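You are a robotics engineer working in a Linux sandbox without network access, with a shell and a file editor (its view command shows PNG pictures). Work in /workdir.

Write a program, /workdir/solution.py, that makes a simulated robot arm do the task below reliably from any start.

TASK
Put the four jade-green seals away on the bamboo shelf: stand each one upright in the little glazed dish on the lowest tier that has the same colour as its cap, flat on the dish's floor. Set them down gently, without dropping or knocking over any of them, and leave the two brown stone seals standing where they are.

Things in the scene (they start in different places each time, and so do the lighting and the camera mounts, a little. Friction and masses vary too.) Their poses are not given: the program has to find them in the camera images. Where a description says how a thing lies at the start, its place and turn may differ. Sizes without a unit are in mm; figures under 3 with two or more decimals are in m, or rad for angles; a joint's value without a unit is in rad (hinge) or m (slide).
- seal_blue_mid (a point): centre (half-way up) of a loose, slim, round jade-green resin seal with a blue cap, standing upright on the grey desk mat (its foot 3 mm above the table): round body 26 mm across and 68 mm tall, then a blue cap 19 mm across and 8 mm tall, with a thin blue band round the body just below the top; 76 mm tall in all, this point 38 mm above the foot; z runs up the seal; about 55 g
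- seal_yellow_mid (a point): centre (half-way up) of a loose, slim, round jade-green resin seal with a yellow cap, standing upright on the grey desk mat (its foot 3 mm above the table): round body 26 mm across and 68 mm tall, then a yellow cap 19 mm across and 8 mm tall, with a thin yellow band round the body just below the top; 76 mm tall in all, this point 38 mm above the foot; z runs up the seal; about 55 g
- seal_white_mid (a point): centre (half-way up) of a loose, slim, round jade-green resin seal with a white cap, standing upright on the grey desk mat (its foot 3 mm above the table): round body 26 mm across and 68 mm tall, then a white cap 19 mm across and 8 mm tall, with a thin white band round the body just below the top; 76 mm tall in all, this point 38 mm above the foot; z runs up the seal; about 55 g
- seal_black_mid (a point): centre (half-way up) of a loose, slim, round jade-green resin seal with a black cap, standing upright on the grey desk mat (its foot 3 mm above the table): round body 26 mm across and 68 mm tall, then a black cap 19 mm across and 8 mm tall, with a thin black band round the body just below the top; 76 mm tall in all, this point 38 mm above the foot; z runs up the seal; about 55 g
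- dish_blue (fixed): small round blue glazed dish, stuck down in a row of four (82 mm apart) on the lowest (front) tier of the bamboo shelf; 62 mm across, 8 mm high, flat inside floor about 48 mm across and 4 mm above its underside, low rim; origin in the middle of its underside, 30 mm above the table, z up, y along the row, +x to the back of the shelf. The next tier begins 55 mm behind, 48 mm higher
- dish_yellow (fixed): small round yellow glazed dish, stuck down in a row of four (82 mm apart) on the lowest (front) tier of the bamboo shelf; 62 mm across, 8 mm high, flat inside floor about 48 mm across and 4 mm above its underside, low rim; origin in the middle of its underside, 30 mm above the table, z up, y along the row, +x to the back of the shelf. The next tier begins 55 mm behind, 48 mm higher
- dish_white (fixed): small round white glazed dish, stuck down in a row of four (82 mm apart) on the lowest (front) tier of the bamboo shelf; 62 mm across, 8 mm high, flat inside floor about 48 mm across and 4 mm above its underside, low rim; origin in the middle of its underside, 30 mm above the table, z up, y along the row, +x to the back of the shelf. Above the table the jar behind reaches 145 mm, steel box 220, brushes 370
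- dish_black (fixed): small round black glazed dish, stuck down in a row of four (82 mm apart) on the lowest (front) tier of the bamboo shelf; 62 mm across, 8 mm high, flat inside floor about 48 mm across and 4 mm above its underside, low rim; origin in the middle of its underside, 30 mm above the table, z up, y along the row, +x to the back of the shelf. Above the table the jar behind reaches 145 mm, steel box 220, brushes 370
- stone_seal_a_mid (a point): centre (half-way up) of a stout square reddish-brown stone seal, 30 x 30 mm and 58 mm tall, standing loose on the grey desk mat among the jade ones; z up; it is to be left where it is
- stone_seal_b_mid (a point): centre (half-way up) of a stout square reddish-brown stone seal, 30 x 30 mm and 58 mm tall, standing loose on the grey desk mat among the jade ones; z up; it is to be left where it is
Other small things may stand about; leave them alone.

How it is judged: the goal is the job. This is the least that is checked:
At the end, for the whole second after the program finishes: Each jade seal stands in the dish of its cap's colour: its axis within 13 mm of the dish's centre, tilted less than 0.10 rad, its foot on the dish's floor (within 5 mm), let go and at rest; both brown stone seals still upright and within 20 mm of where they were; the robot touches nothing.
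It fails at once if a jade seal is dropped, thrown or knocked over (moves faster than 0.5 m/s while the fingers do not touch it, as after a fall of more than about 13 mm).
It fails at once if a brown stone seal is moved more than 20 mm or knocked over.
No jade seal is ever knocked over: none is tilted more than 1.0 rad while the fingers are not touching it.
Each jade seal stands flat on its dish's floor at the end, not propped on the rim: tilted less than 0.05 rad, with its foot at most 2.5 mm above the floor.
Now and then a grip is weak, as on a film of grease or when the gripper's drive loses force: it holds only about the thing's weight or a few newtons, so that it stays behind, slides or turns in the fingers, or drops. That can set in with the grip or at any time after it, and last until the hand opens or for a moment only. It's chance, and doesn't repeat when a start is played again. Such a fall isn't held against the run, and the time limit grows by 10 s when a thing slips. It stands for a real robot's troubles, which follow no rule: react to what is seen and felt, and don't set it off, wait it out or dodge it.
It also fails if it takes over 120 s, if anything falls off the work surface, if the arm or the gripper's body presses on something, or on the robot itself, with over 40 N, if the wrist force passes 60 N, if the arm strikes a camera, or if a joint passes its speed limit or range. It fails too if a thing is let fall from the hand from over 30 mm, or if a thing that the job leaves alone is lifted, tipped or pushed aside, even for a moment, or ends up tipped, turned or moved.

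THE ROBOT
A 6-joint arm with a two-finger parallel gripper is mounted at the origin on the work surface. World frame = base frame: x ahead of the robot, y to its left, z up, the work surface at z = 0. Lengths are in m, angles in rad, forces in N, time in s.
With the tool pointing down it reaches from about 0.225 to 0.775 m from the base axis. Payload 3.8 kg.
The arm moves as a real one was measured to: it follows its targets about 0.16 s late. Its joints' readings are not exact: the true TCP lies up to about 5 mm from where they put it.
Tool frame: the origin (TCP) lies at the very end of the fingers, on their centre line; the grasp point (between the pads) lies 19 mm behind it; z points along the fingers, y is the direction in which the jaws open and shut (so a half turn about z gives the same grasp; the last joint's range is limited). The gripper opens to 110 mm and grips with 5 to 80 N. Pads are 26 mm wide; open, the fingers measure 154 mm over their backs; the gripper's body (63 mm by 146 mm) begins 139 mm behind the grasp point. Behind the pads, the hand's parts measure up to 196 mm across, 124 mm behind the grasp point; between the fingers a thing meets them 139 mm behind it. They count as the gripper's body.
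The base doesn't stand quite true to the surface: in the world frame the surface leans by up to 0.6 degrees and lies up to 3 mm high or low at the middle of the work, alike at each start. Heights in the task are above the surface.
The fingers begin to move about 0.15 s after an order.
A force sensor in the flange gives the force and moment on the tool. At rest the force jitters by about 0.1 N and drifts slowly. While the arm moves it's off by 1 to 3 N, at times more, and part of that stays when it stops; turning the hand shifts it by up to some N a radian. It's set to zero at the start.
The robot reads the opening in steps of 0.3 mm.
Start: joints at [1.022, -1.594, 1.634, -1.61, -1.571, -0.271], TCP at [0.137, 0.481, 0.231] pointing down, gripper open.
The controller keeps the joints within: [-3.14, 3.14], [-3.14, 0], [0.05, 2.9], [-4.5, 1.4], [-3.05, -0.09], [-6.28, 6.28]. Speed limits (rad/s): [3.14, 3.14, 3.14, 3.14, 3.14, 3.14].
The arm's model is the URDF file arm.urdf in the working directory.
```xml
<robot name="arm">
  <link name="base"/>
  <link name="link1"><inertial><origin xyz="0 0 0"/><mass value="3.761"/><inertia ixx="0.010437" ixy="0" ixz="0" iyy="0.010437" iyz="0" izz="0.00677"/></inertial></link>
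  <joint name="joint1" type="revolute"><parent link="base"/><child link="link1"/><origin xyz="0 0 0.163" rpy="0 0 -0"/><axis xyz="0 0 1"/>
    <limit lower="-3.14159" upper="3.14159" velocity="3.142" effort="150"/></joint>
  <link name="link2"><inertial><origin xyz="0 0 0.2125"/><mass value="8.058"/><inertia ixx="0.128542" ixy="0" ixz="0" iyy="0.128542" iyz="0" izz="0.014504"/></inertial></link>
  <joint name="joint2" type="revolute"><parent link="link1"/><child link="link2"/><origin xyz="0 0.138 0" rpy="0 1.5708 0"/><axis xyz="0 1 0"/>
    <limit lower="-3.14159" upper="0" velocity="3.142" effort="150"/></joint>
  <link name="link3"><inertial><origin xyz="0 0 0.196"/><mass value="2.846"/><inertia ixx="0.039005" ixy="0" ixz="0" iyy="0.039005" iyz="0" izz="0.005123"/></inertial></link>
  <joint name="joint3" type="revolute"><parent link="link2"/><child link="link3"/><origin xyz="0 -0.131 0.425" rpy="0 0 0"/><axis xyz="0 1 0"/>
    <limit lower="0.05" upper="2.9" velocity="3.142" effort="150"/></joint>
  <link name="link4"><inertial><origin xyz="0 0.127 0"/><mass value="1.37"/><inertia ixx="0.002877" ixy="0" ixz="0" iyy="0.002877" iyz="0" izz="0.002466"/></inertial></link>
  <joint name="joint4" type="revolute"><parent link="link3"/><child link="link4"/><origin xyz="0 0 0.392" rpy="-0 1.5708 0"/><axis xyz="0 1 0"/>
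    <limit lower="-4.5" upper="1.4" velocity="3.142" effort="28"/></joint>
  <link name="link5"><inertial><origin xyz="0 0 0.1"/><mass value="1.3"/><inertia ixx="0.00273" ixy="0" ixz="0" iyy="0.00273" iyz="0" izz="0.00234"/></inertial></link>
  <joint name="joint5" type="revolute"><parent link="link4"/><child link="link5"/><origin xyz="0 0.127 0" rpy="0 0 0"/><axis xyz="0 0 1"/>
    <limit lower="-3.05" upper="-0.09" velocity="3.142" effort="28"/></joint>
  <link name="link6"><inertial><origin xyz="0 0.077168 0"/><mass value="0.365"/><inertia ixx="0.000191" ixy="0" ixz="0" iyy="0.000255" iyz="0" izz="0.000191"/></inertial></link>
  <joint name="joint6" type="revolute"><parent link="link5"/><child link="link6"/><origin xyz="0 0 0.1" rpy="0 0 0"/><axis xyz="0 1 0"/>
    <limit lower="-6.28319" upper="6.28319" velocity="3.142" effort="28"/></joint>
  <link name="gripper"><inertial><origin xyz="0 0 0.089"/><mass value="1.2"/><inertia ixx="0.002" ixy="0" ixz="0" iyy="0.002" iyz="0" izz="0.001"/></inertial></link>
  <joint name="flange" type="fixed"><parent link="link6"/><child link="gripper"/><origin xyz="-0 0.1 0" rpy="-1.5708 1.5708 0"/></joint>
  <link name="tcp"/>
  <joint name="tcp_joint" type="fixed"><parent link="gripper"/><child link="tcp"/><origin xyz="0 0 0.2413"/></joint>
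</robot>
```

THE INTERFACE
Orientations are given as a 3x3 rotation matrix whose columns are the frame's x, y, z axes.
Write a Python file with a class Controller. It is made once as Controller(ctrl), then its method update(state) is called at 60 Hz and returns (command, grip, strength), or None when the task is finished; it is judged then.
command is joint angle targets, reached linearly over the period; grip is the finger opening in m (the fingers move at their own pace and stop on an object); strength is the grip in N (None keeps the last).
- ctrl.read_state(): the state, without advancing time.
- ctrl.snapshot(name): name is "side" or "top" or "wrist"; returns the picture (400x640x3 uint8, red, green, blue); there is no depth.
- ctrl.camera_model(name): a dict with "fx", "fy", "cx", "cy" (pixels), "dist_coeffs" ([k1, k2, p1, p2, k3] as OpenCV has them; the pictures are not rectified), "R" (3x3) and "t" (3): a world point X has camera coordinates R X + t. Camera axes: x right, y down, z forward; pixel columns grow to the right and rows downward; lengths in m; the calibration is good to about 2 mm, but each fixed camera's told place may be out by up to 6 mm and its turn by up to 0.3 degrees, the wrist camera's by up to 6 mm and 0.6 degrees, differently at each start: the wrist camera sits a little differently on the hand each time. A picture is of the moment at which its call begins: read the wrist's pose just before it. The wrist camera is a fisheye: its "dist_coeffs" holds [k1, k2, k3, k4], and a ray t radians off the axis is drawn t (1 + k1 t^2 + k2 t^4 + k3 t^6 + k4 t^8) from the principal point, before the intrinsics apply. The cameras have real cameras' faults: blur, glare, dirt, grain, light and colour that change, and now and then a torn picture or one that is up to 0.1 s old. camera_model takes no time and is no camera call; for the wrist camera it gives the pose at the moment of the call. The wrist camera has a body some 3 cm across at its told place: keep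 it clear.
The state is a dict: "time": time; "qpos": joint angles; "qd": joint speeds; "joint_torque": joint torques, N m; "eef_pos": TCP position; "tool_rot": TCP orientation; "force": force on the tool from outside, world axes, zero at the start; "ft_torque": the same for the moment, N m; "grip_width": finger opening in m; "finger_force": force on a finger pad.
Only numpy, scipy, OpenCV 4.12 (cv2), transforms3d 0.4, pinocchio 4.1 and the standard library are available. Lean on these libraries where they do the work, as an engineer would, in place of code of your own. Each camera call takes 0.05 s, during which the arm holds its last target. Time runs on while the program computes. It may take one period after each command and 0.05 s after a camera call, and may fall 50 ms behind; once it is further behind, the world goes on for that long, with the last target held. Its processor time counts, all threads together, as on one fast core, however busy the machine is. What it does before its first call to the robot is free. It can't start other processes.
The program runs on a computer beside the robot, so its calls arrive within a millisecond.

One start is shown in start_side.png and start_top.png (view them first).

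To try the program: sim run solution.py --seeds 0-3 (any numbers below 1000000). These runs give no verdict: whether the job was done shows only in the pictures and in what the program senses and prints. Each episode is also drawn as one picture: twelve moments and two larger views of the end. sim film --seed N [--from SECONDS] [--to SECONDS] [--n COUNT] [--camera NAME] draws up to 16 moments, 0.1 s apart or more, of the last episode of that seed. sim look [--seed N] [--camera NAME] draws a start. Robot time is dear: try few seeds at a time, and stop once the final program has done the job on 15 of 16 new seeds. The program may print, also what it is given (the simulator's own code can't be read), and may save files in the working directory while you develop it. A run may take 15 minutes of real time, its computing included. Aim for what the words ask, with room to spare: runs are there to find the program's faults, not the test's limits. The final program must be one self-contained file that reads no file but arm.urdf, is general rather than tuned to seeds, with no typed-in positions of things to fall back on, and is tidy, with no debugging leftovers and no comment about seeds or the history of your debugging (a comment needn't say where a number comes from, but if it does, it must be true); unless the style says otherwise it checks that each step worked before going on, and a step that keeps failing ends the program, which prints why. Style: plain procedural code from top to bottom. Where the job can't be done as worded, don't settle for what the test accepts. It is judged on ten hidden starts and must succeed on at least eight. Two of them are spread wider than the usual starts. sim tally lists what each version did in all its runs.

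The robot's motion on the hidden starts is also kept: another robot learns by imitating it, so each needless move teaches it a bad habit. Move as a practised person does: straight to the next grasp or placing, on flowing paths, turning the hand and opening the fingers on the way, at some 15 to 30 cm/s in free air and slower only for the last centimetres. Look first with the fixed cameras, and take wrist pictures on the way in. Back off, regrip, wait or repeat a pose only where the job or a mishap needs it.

View /workdir/start_side.png

View /workdir/start_top.png

```bash
cd /workdir; ls -la; sim --help; sim run --help; sim look --help; nproc; python -V
```

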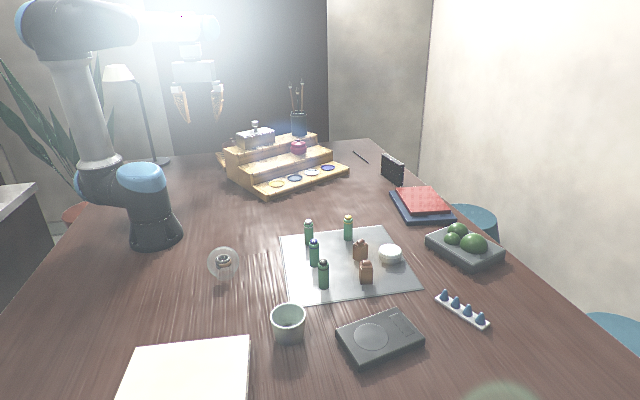

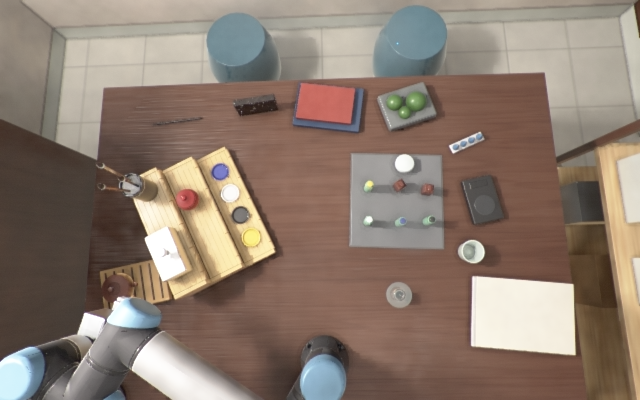

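```text
total 656
drwxr-xr-x  3 agent agent   4096 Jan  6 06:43 .
drwxr-xr-x 23 root  root    4096 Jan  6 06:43 ..
-rw-r--r--  1 agent agent   2853 Jan  1  1970 arm.urdf
drwxr-xr-x  2 agent agent   4096 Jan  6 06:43 pics
-rw-r--r--  1 agent agent 359126 Jan  1  1970 start_side.png
-rw-r--r--  1 agent agent 294659 Jan  1  1970 start_top.png
usage: sim [-h] {run,look,film,tally} ...

positional arguments:
  {run,look,film,tally}

options:
  -h, --help            show this help message and exit
usage: sim run [-h] [--seeds SEEDS] [--film] program

positional arguments:
  program

options:
  -h, --help     show this help message and exit
  --seeds SEEDS
  --film
usage: sim look [-h] [--seed SEED] [--camera CAMERA]

options:
  -h, --help       show this help message and exit
  --seed SEED
  --camera CAMERA
4
Python 3.13.15
```

```bash
cd /workdir; for s in 1 2 3; do sim look --seed $s; done; sim look --seed 1 --camera wrist; ls pics; cat arm.urdf | head -5
```

```text
picture: /workdir/pics/look_1.png
picture: /workdir/pics/look_2.png
picture: /workdir/pics/look_3.png
picture: /workdir/pics/look_4.png
look_1.png
look_2.png
look_3.png
look_4.png
<robot name="arm">
  <link name="base"/>
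  <link name="link1"><inertial><origin xyz="0 0 0"/><mass value="3.761"/><inertia ixx="0.010437" ixy="0" ixz="0" iyy="0.010437" iyz="0" izz="0.00677"/></inertial></link>
  <joint name="joint1" type="revolute"><parent link="base"/><child link="link1"/><origin xyz="0 0 0.163" rpy="0 0 -0"/><axis xyz="0 0 1"/>
    <limit lower="-3.14159" upper="3.14159" velocity="3.142" effort="150"/></joint>
```

View /workdir/pics/look_1.png

View /workdir/pics/look_2.png

View /workdir/pics/look_3.png

View /workdir/pics/look_4.png

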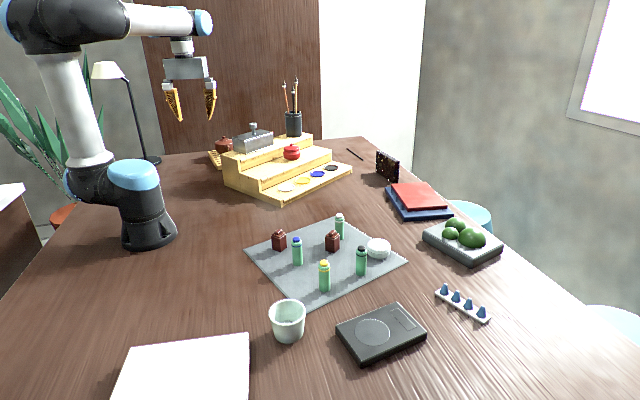

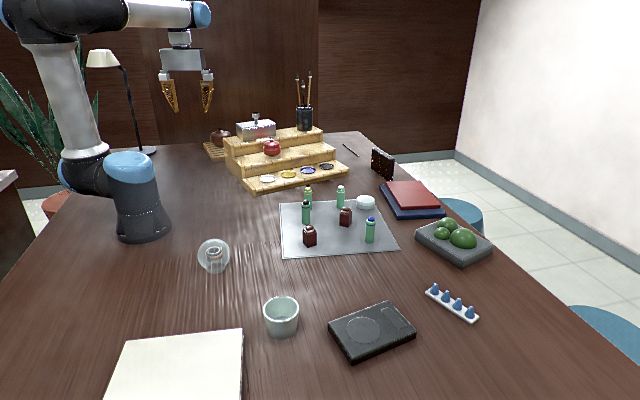

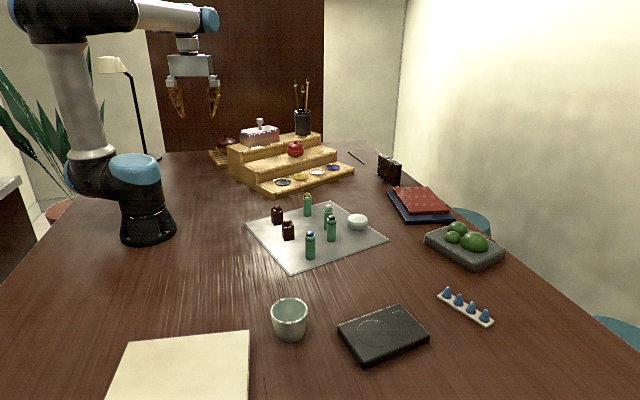

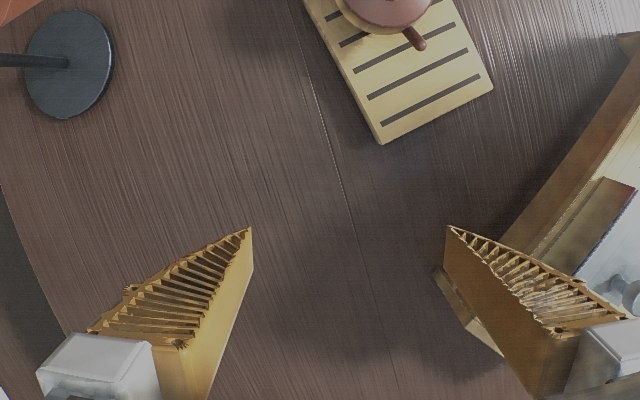

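```bash
cd /workdir; mkdir -p data dev; cat > dev/grab.py <<'E'
import numpy as np, pickle, time, os
class Controller:
    def __init__(s, ctrl):
        s.c=ctrl
    def update(s, st):
        d={'state':st}
        for n in ('top','side','wrist'):
            d[n+'_m']=s.c.camera_model(n)
            d[n]=[s.c.snapshot(n) for _ in range(3 if n!='wrist' else 1)]
        k=len(os.listdir('/workdir/data'))
        pickle.dump(d,open('/workdir/data/g_%d_%d.pkl'%(time.time()*1000,os.getpid()),'wb'))
        np.set_printoptions(precision=4,suppress=True)
        if k==0:
            print(st)
        for n in ('top','side','wrist'):
            m=d[n+'_m']; R=np.array(m['R']);t=np.array(m['t'])
            if k==0: print(n,m)
            print(n,-R.T@t)
        return None
E
time sim run dev/grab.py --seeds 0-1; ls data pics
```

```text
seed 0: ran (1.65 s)
  peaks (forces smoothed over 0.04 s; joint_speed as a share of its limit): {'wrist_N': 0.02, 'joint_speed': 0.0}
  printed:
    top [ 0.3336 -0.0207  1.1979]
    side [ 0.2751 -1.0313  0.5388]
    wrist [0.1376 0.5624 0.4534]
seed 1: ran (1.65 s)
  peaks (forces smoothed over 0.04 s; joint_speed as a share of its limit): {'wrist_N': 0.02, 'joint_speed': 0.0}
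  printed:
    {'time': 0.0, 'qpos': array([ 1.0217, -1.5943,  1.6338, -1.6103, -1.5708, -0.2713]), 'qd': array([-0.0001,  0.0001,  0.0001, -0.0007,  0.0008,  0.0007]), 'joint_torque': array([ -0.142 , -23.5648, -24.5506,  -2.8102,  -0.0211,   0.0073]), 'eef_pos': array([0.1371, 0.4808, 0.2311]), 'tool_rot': array([[-0.2742, -0.9617,  0.    ],
           [-0.9617,  0.2742,  0.    ],
           [-0.    , -0.    , -1.    ]]), 'force': array([0., 0., 0.]), 'ft_torque': array([0.007 , 0.0047, 0.0027]), 'finger_force': 0.0, 'grip_width': 0.11046}
    top {'fx': 362.55, 'fy': 362.05, 'cx': 317.875, 'cy': 199.63333333333333, 'dist_coeffs': array([-0.0553,  0.0612, -0.0003,  0.0012, -0.0208]), 'R': array([[-0.0202, -0.9998, -0.0054],
           [-0.9844,  0.0209, -0.1745],
           [ 0.1746,  0.0018, -0.9846]]), 't': array([0.0025, 0.5235, 1.146 ])}
    top [ 0.3153 -0.0105  1.2197]
    side {'fx': 366.35, 'fy': 366.46, 'cx': 321.98, 'cy': 193.03, 'dist_coeffs': array([-0.0326,  0.0369, -0.0002, -0.0002, -0.0128]), 'R': array([[ 0.9667, -0.2541, -0.0304],
           [-0.1342, -0.4021, -0.9057],
           [ 0.218 ,  0.8796, -0.4228]]), 't': array([-0.5067,  0.1302,  1.0688])}
    side [ 0.2744 -1.0166  0.5544]
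    wrist {'fx': 419.3, 'fy': 419.0, 'cx': 319.5, 'cy': 199.5, 'dist_coeffs': array([-0.012,  0.   ,  0.   ,  0.   ]), 'R': array([[ 0.9618, -0.2736,  0.0001],
           [-0.2658, -0.9341,  0.2384],
           [-0.0651, -0.2293, -0.9712]]), 't': array([0.0215, 0.4538, 0.5782])}
    wrist [0.1376 0.5624 0.4534]
2 run
data:
g_1799217879063_1173.pkl
g_1799217880407_1172.pkl

pics:
look_1.png
look_2.png
look_3.png
look_4.png

real	0m6.777s
user	0m0.032s
sys	0m0.008s
```

```bash
cd /workdir; rm data/*; cat > dev/grab.py <<'E'
import numpy as np, pickle, time, os
class Controller:
    def __init__(s, ctrl):
        s.c=ctrl
    def update(s, st):
        d={'state':st}
        for n in ('top','side','wrist'):
            d[n+'_m']=s.c.camera_model(n)
            d[n]=[s.c.snapshot(n) for _ in range(3 if n!='wrist' else 1)]
        f='/workdir/data/g_%d_%d.pkl'%(time.time()*1000,os.getpid())
        pickle.dump(d,open(f,'wb'))
        print('FILE',f)
        return None
E
cat > dev/ren.py <<'E'
import sys,re,os
seed=None
for l in sys.stdin:
    m=re.match(r'seed (\d+)',l)
    if m: seed=int(m[1])
    m=re.search(r'FILE (\S+)',l)
    if m: os.rename(m[1],'/workdir/data/%s%d.pkl'%(sys.argv[1],seed))
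    else: print(l,end='')
E
sim run dev/grab.py --seeds 0-19 | python dev/ren.py s >/dev/null; ls data
cat > dev/m.py <<'E'
import pickle,numpy as np,cv2
ims=[pickle.load(open(f'data/s{i}.pkl','rb')) for i in range(20)]
for k in range(2):
    t=[cv2.resize(d['top'][0][70:340,80:560],None,fx=1.3,fy=1.3,interpolation=cv2.INTER_CUBIC) for d in ims[k*10:k*10+10]]
    t+= [t[0]*0]*2
    cv2.imwrite(f'pics/m{k}.png',np.vstack([np.hstack(t[i*3:i*3+3]) for i in range(4)])[...,::-1])
E
python dev/m.py
```

View /workdir/pics/m0.png

View /workdir/pics/m1.png

```text
s0.pkl
s1.pkl
s10.pkl
s11.pkl
s12.pkl
s13.pkl
s14.pkl
s15.pkl
s16.pkl
s17.pkl
s18.pkl
s19.pkl
s2.pkl
s3.pkl
s4.pkl
s5.pkl
s6.pkl
s7.pkl
s8.pkl
s9.pkl
```

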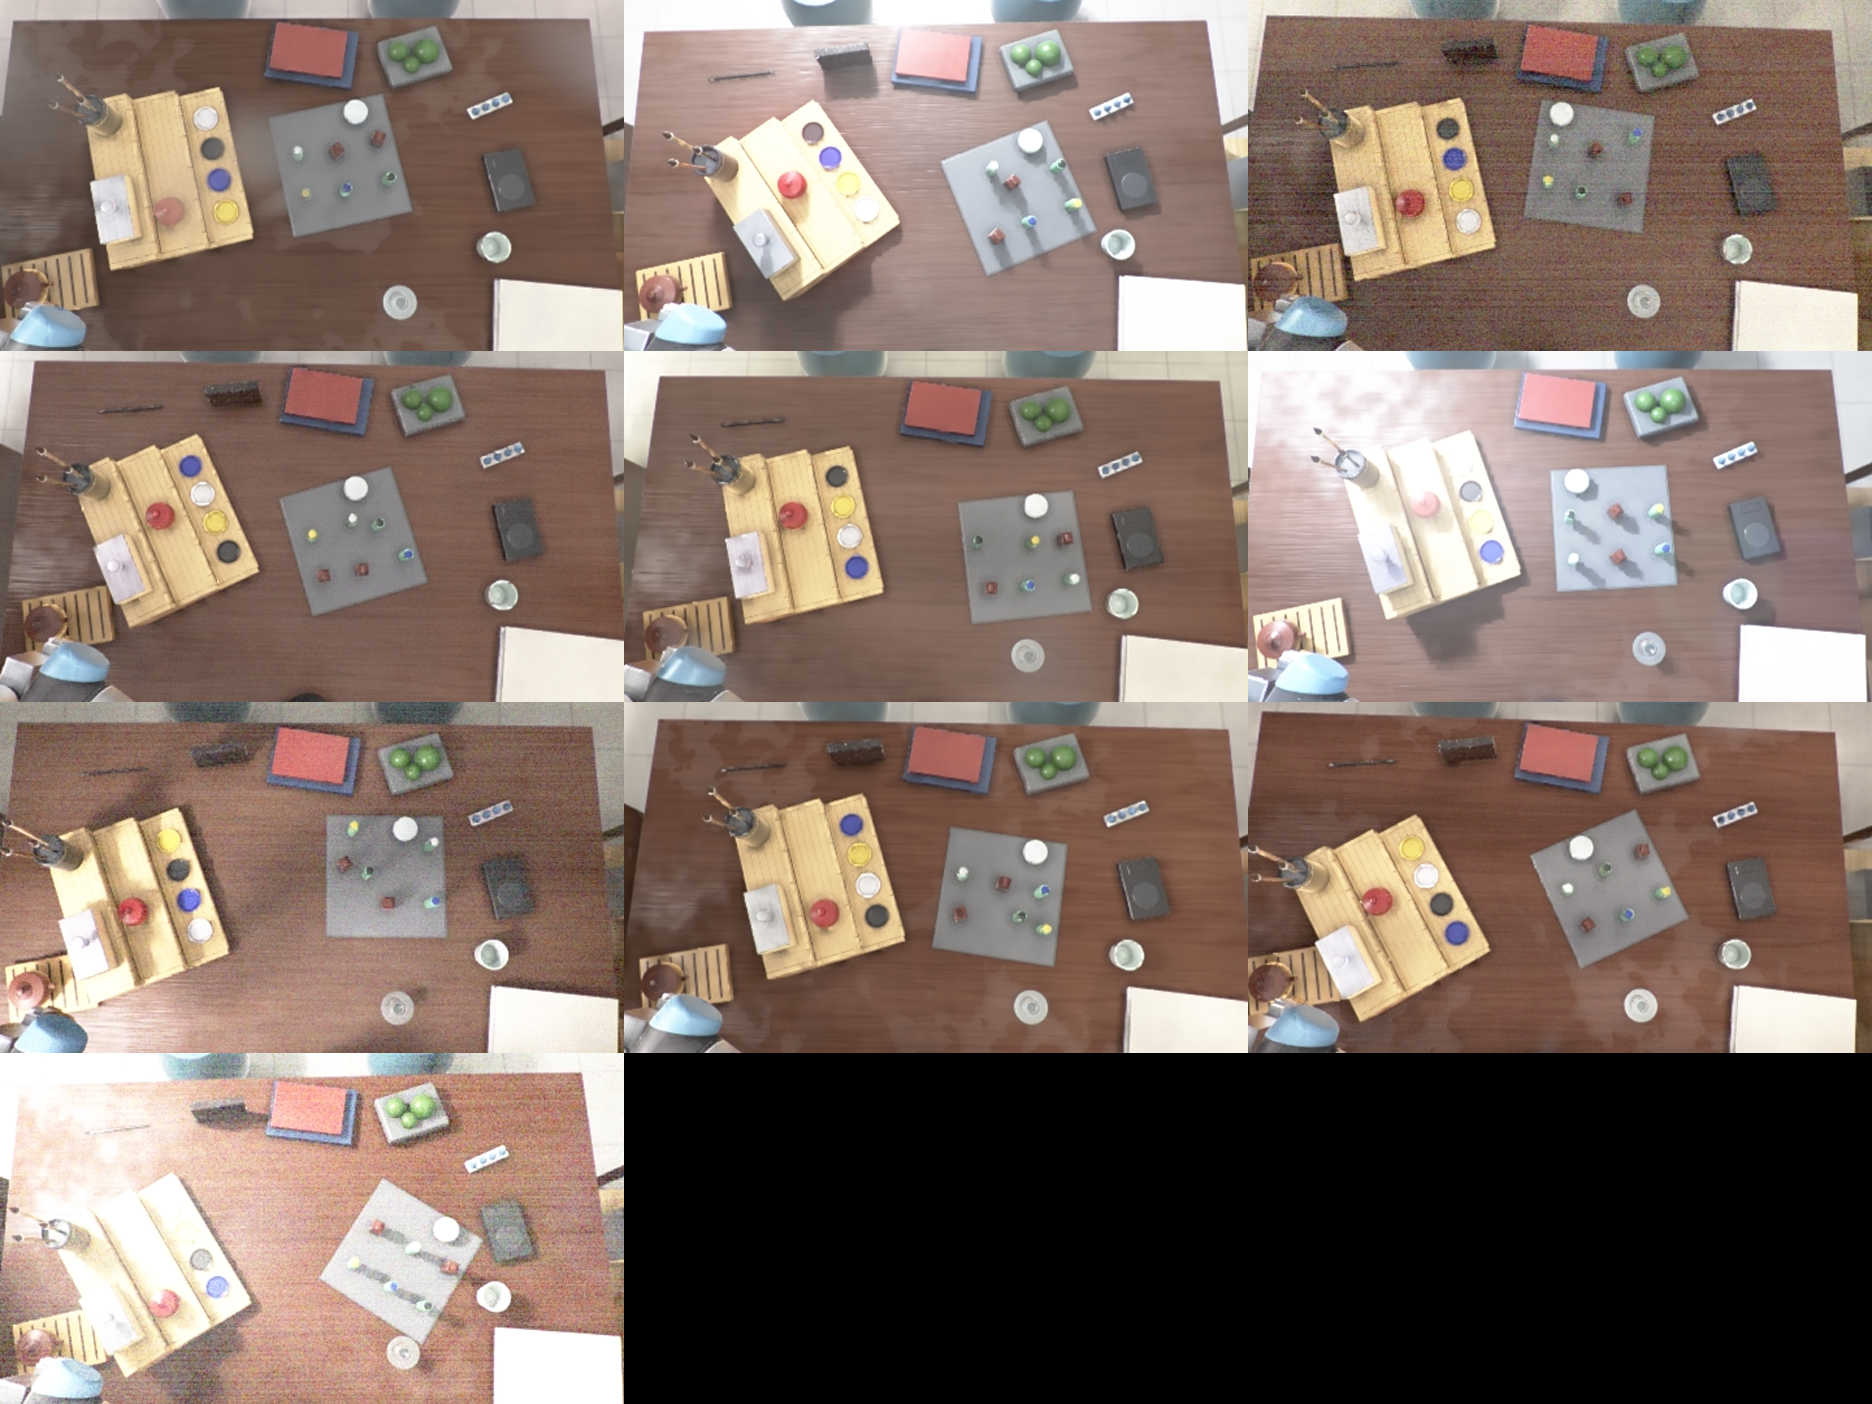

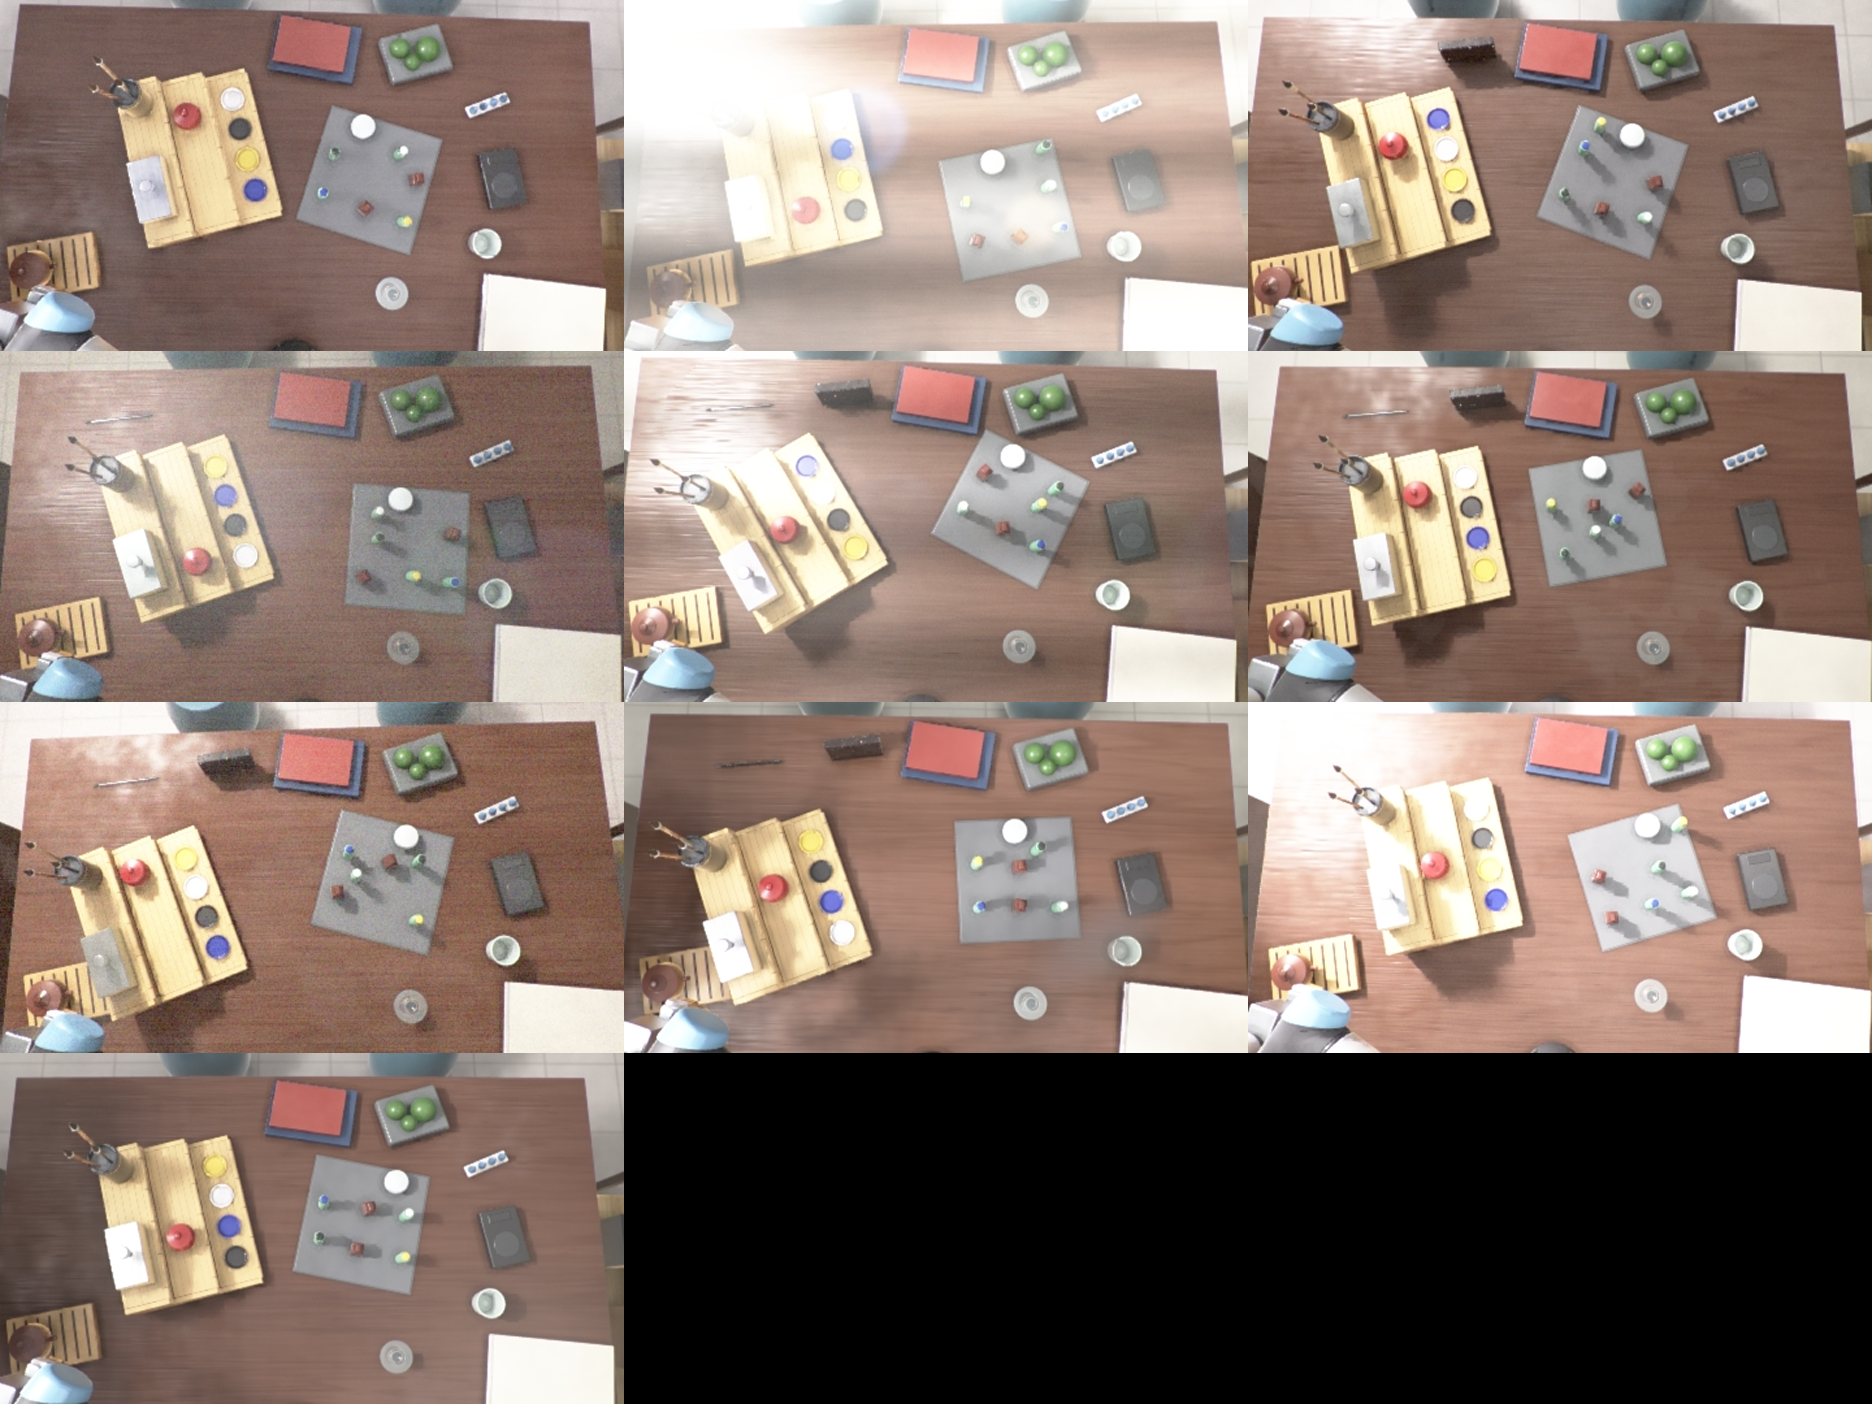

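```bash
cd /workdir; cat > dev/m.py <<'E'
import pickle,numpy as np,cv2
ims=[pickle.load(open(f'data/s{i}.pkl','rb')) for i in range(20)]
t=[cv2.resize(d['side'][0][130:330,220:450],None,fx=1.7,fy=1.7,interpolation=cv2.INTER_CUBIC) for d in ims]
cv2.imwrite(f'pics/m0.png',np.vstack([np.hstack(t[i*5:i*5+5]) for i in range(4)])[...,::-1])
t=[cv2.resize(d['wrist'][0],None,fx=.6,fy=.6,interpolation=cv2.INTER_AREA) for d in ims]
cv2.imwrite(f'pics/m1.png',np.vstack([np.hstack(t[i*5:i*5+5]) for i in range(4)])[...,::-1])
np.set_printoptions(precision=4,suppress=True)
for d in ims:
    m=d['wrist_m'];s=d['state'];R=m['R'];p=-R.T@m['t']
    print(s['tool_rot'].T@(p-s['eef_pos']),(R@s['tool_rot']).ravel(),[np.abs(d['top'][0].astype(int)-d['top'][k]).mean().round(1) for k in (1,2)])
E
python dev/m.py
```

View /workdir/pics/m0.png

View /workdir/pics/m1.png

```text
[-0.0786  0.0219 -0.2223] [-0.0006 -1.     -0.0001  0.9712 -0.0006 -0.2384  0.2384 -0.0003  0.9712] [np.float64(0.6), np.float64(0.6)]
[-0.0786  0.0219 -0.2223] [-0.0006 -1.     -0.0001  0.9712 -0.0006 -0.2384  0.2384 -0.0003  0.9712] [np.float64(0.5), np.float64(0.5)]
[-0.0786  0.0219 -0.2223] [-0.0006 -1.     -0.0001  0.9712 -0.0006 -0.2384  0.2384 -0.0003  0.9712] [np.float64(8.7), np.float64(8.3)]
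[-0.0786  0.0219 -0.2223] [-0.0006 -1.     -0.0001  0.9712 -0.0006 -0.2384  0.2384 -0.0003  0.9712] [np.float64(2.3), np.float64(2.2)]
[-0.0786  0.0219 -0.2223] [-0.0006 -1.     -0.0001  0.9712 -0.0006 -0.2384  0.2384 -0.0003  0.9712] [np.float64(5.3), np.float64(3.9)]
[-0.0786  0.0219 -0.2223] [-0.0006 -1.     -0.0001  0.9712 -0.0006 -0.2384  0.2384 -0.0003  0.9712] [np.float64(0.4), np.float64(0.4)]
[-0.0786  0.0219 -0.2223] [-0.0006 -1.     -0.0001  0.9712 -0.0006 -0.2384  0.2384 -0.0003  0.9712] [np.float64(7.8), np.float64(7.4)]
[-0.0786  0.0219 -0.2223] [-0.0006 -1.     -0.0001  0.9712 -0.0006 -0.2384  0.2384 -0.0003  0.9712] [np.float64(1.0), np.float64(0.8)]
[-0.0786  0.0219 -0.2223] [-0.0006 -1.     -0.0001  0.9712 -0.0006 -0.2384  0.2384 -0.0003  0.9712] [np.float64(7.2), np.float64(5.7)]
[-0.0786  0.0219 -0.2223] [-0.0006 -1.     -0.0001  0.9712 -0.0006 -0.2383  0.2383 -0.0003  0.9712] [np.float64(7.4), np.float64(7.5)]
[-0.0786  0.0219 -0.2223] [-0.0006 -1.     -0.0001  0.9712 -0.0006 -0.2384  0.2384 -0.0003  0.9712] [np.float64(2.2), np.float64(2.2)]
[-0.0786  0.0219 -0.2223] [-0.0006 -1.     -0.0001  0.9712 -0.0006 -0.2384  0.2384 -0.0003  0.9712] [np.float64(19.2), np.float64(13.4)]
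[-0.0786  0.0219 -0.2223] [-0.0006 -1.     -0.0001  0.9712 -0.0006 -0.2384  0.2384 -0.0003  0.9712] [np.float64(1.5), np.float64(1.5)]
[-0.0786  0.0219 -0.2223] [-0.0006 -1.     -0.0001  0.9712 -0.0006 -0.2384  0.2384 -0.0003  0.9712] [np.float64(5.0), np.float64(5.1)]
[-0.0786  0.0219 -0.2223] [-0.0006 -1.     -0.0001  0.9712 -0.0006 -0.2384  0.2384 -0.0003  0.9712] [np.float64(15.6), np.float64(11.9)]
[-0.0786  0.0219 -0.2222] [-0.0006 -1.     -0.0001  0.9712 -0.0006 -0.2384  0.2384 -0.0003  0.9712] [np.float64(1.2), np.float64(1.2)]
[-0.0786  0.0219 -0.2223] [-0.0006 -1.     -0.0001  0.9712 -0.0006 -0.2384  0.2384 -0.0003  0.9712] [np.float64(4.9), np.float64(5.0)]
[-0.0786  0.0219 -0.2223] [-0.0006 -1.     -0.0001  0.9712 -0.0006 -0.2384  0.2384 -0.0003  0.9712] [np.float64(4.6), np.float64(3.5)]
[-0.0786  0.0219 -0.2223] [-0.0006 -1.     -0.0001  0.9712 -0.0006 -0.2384  0.2384 -0.0003  0.9712] [np.float64(1.1), np.float64(1.1)]
[-0.0786  0.0219 -0.2223] [-0.0006 -1.     -0.0001  0.9712 -0.0006 -0.2384  0.2384 -0.0003  0.9712] [np.float64(0.6), np.float64(0.6)]
```

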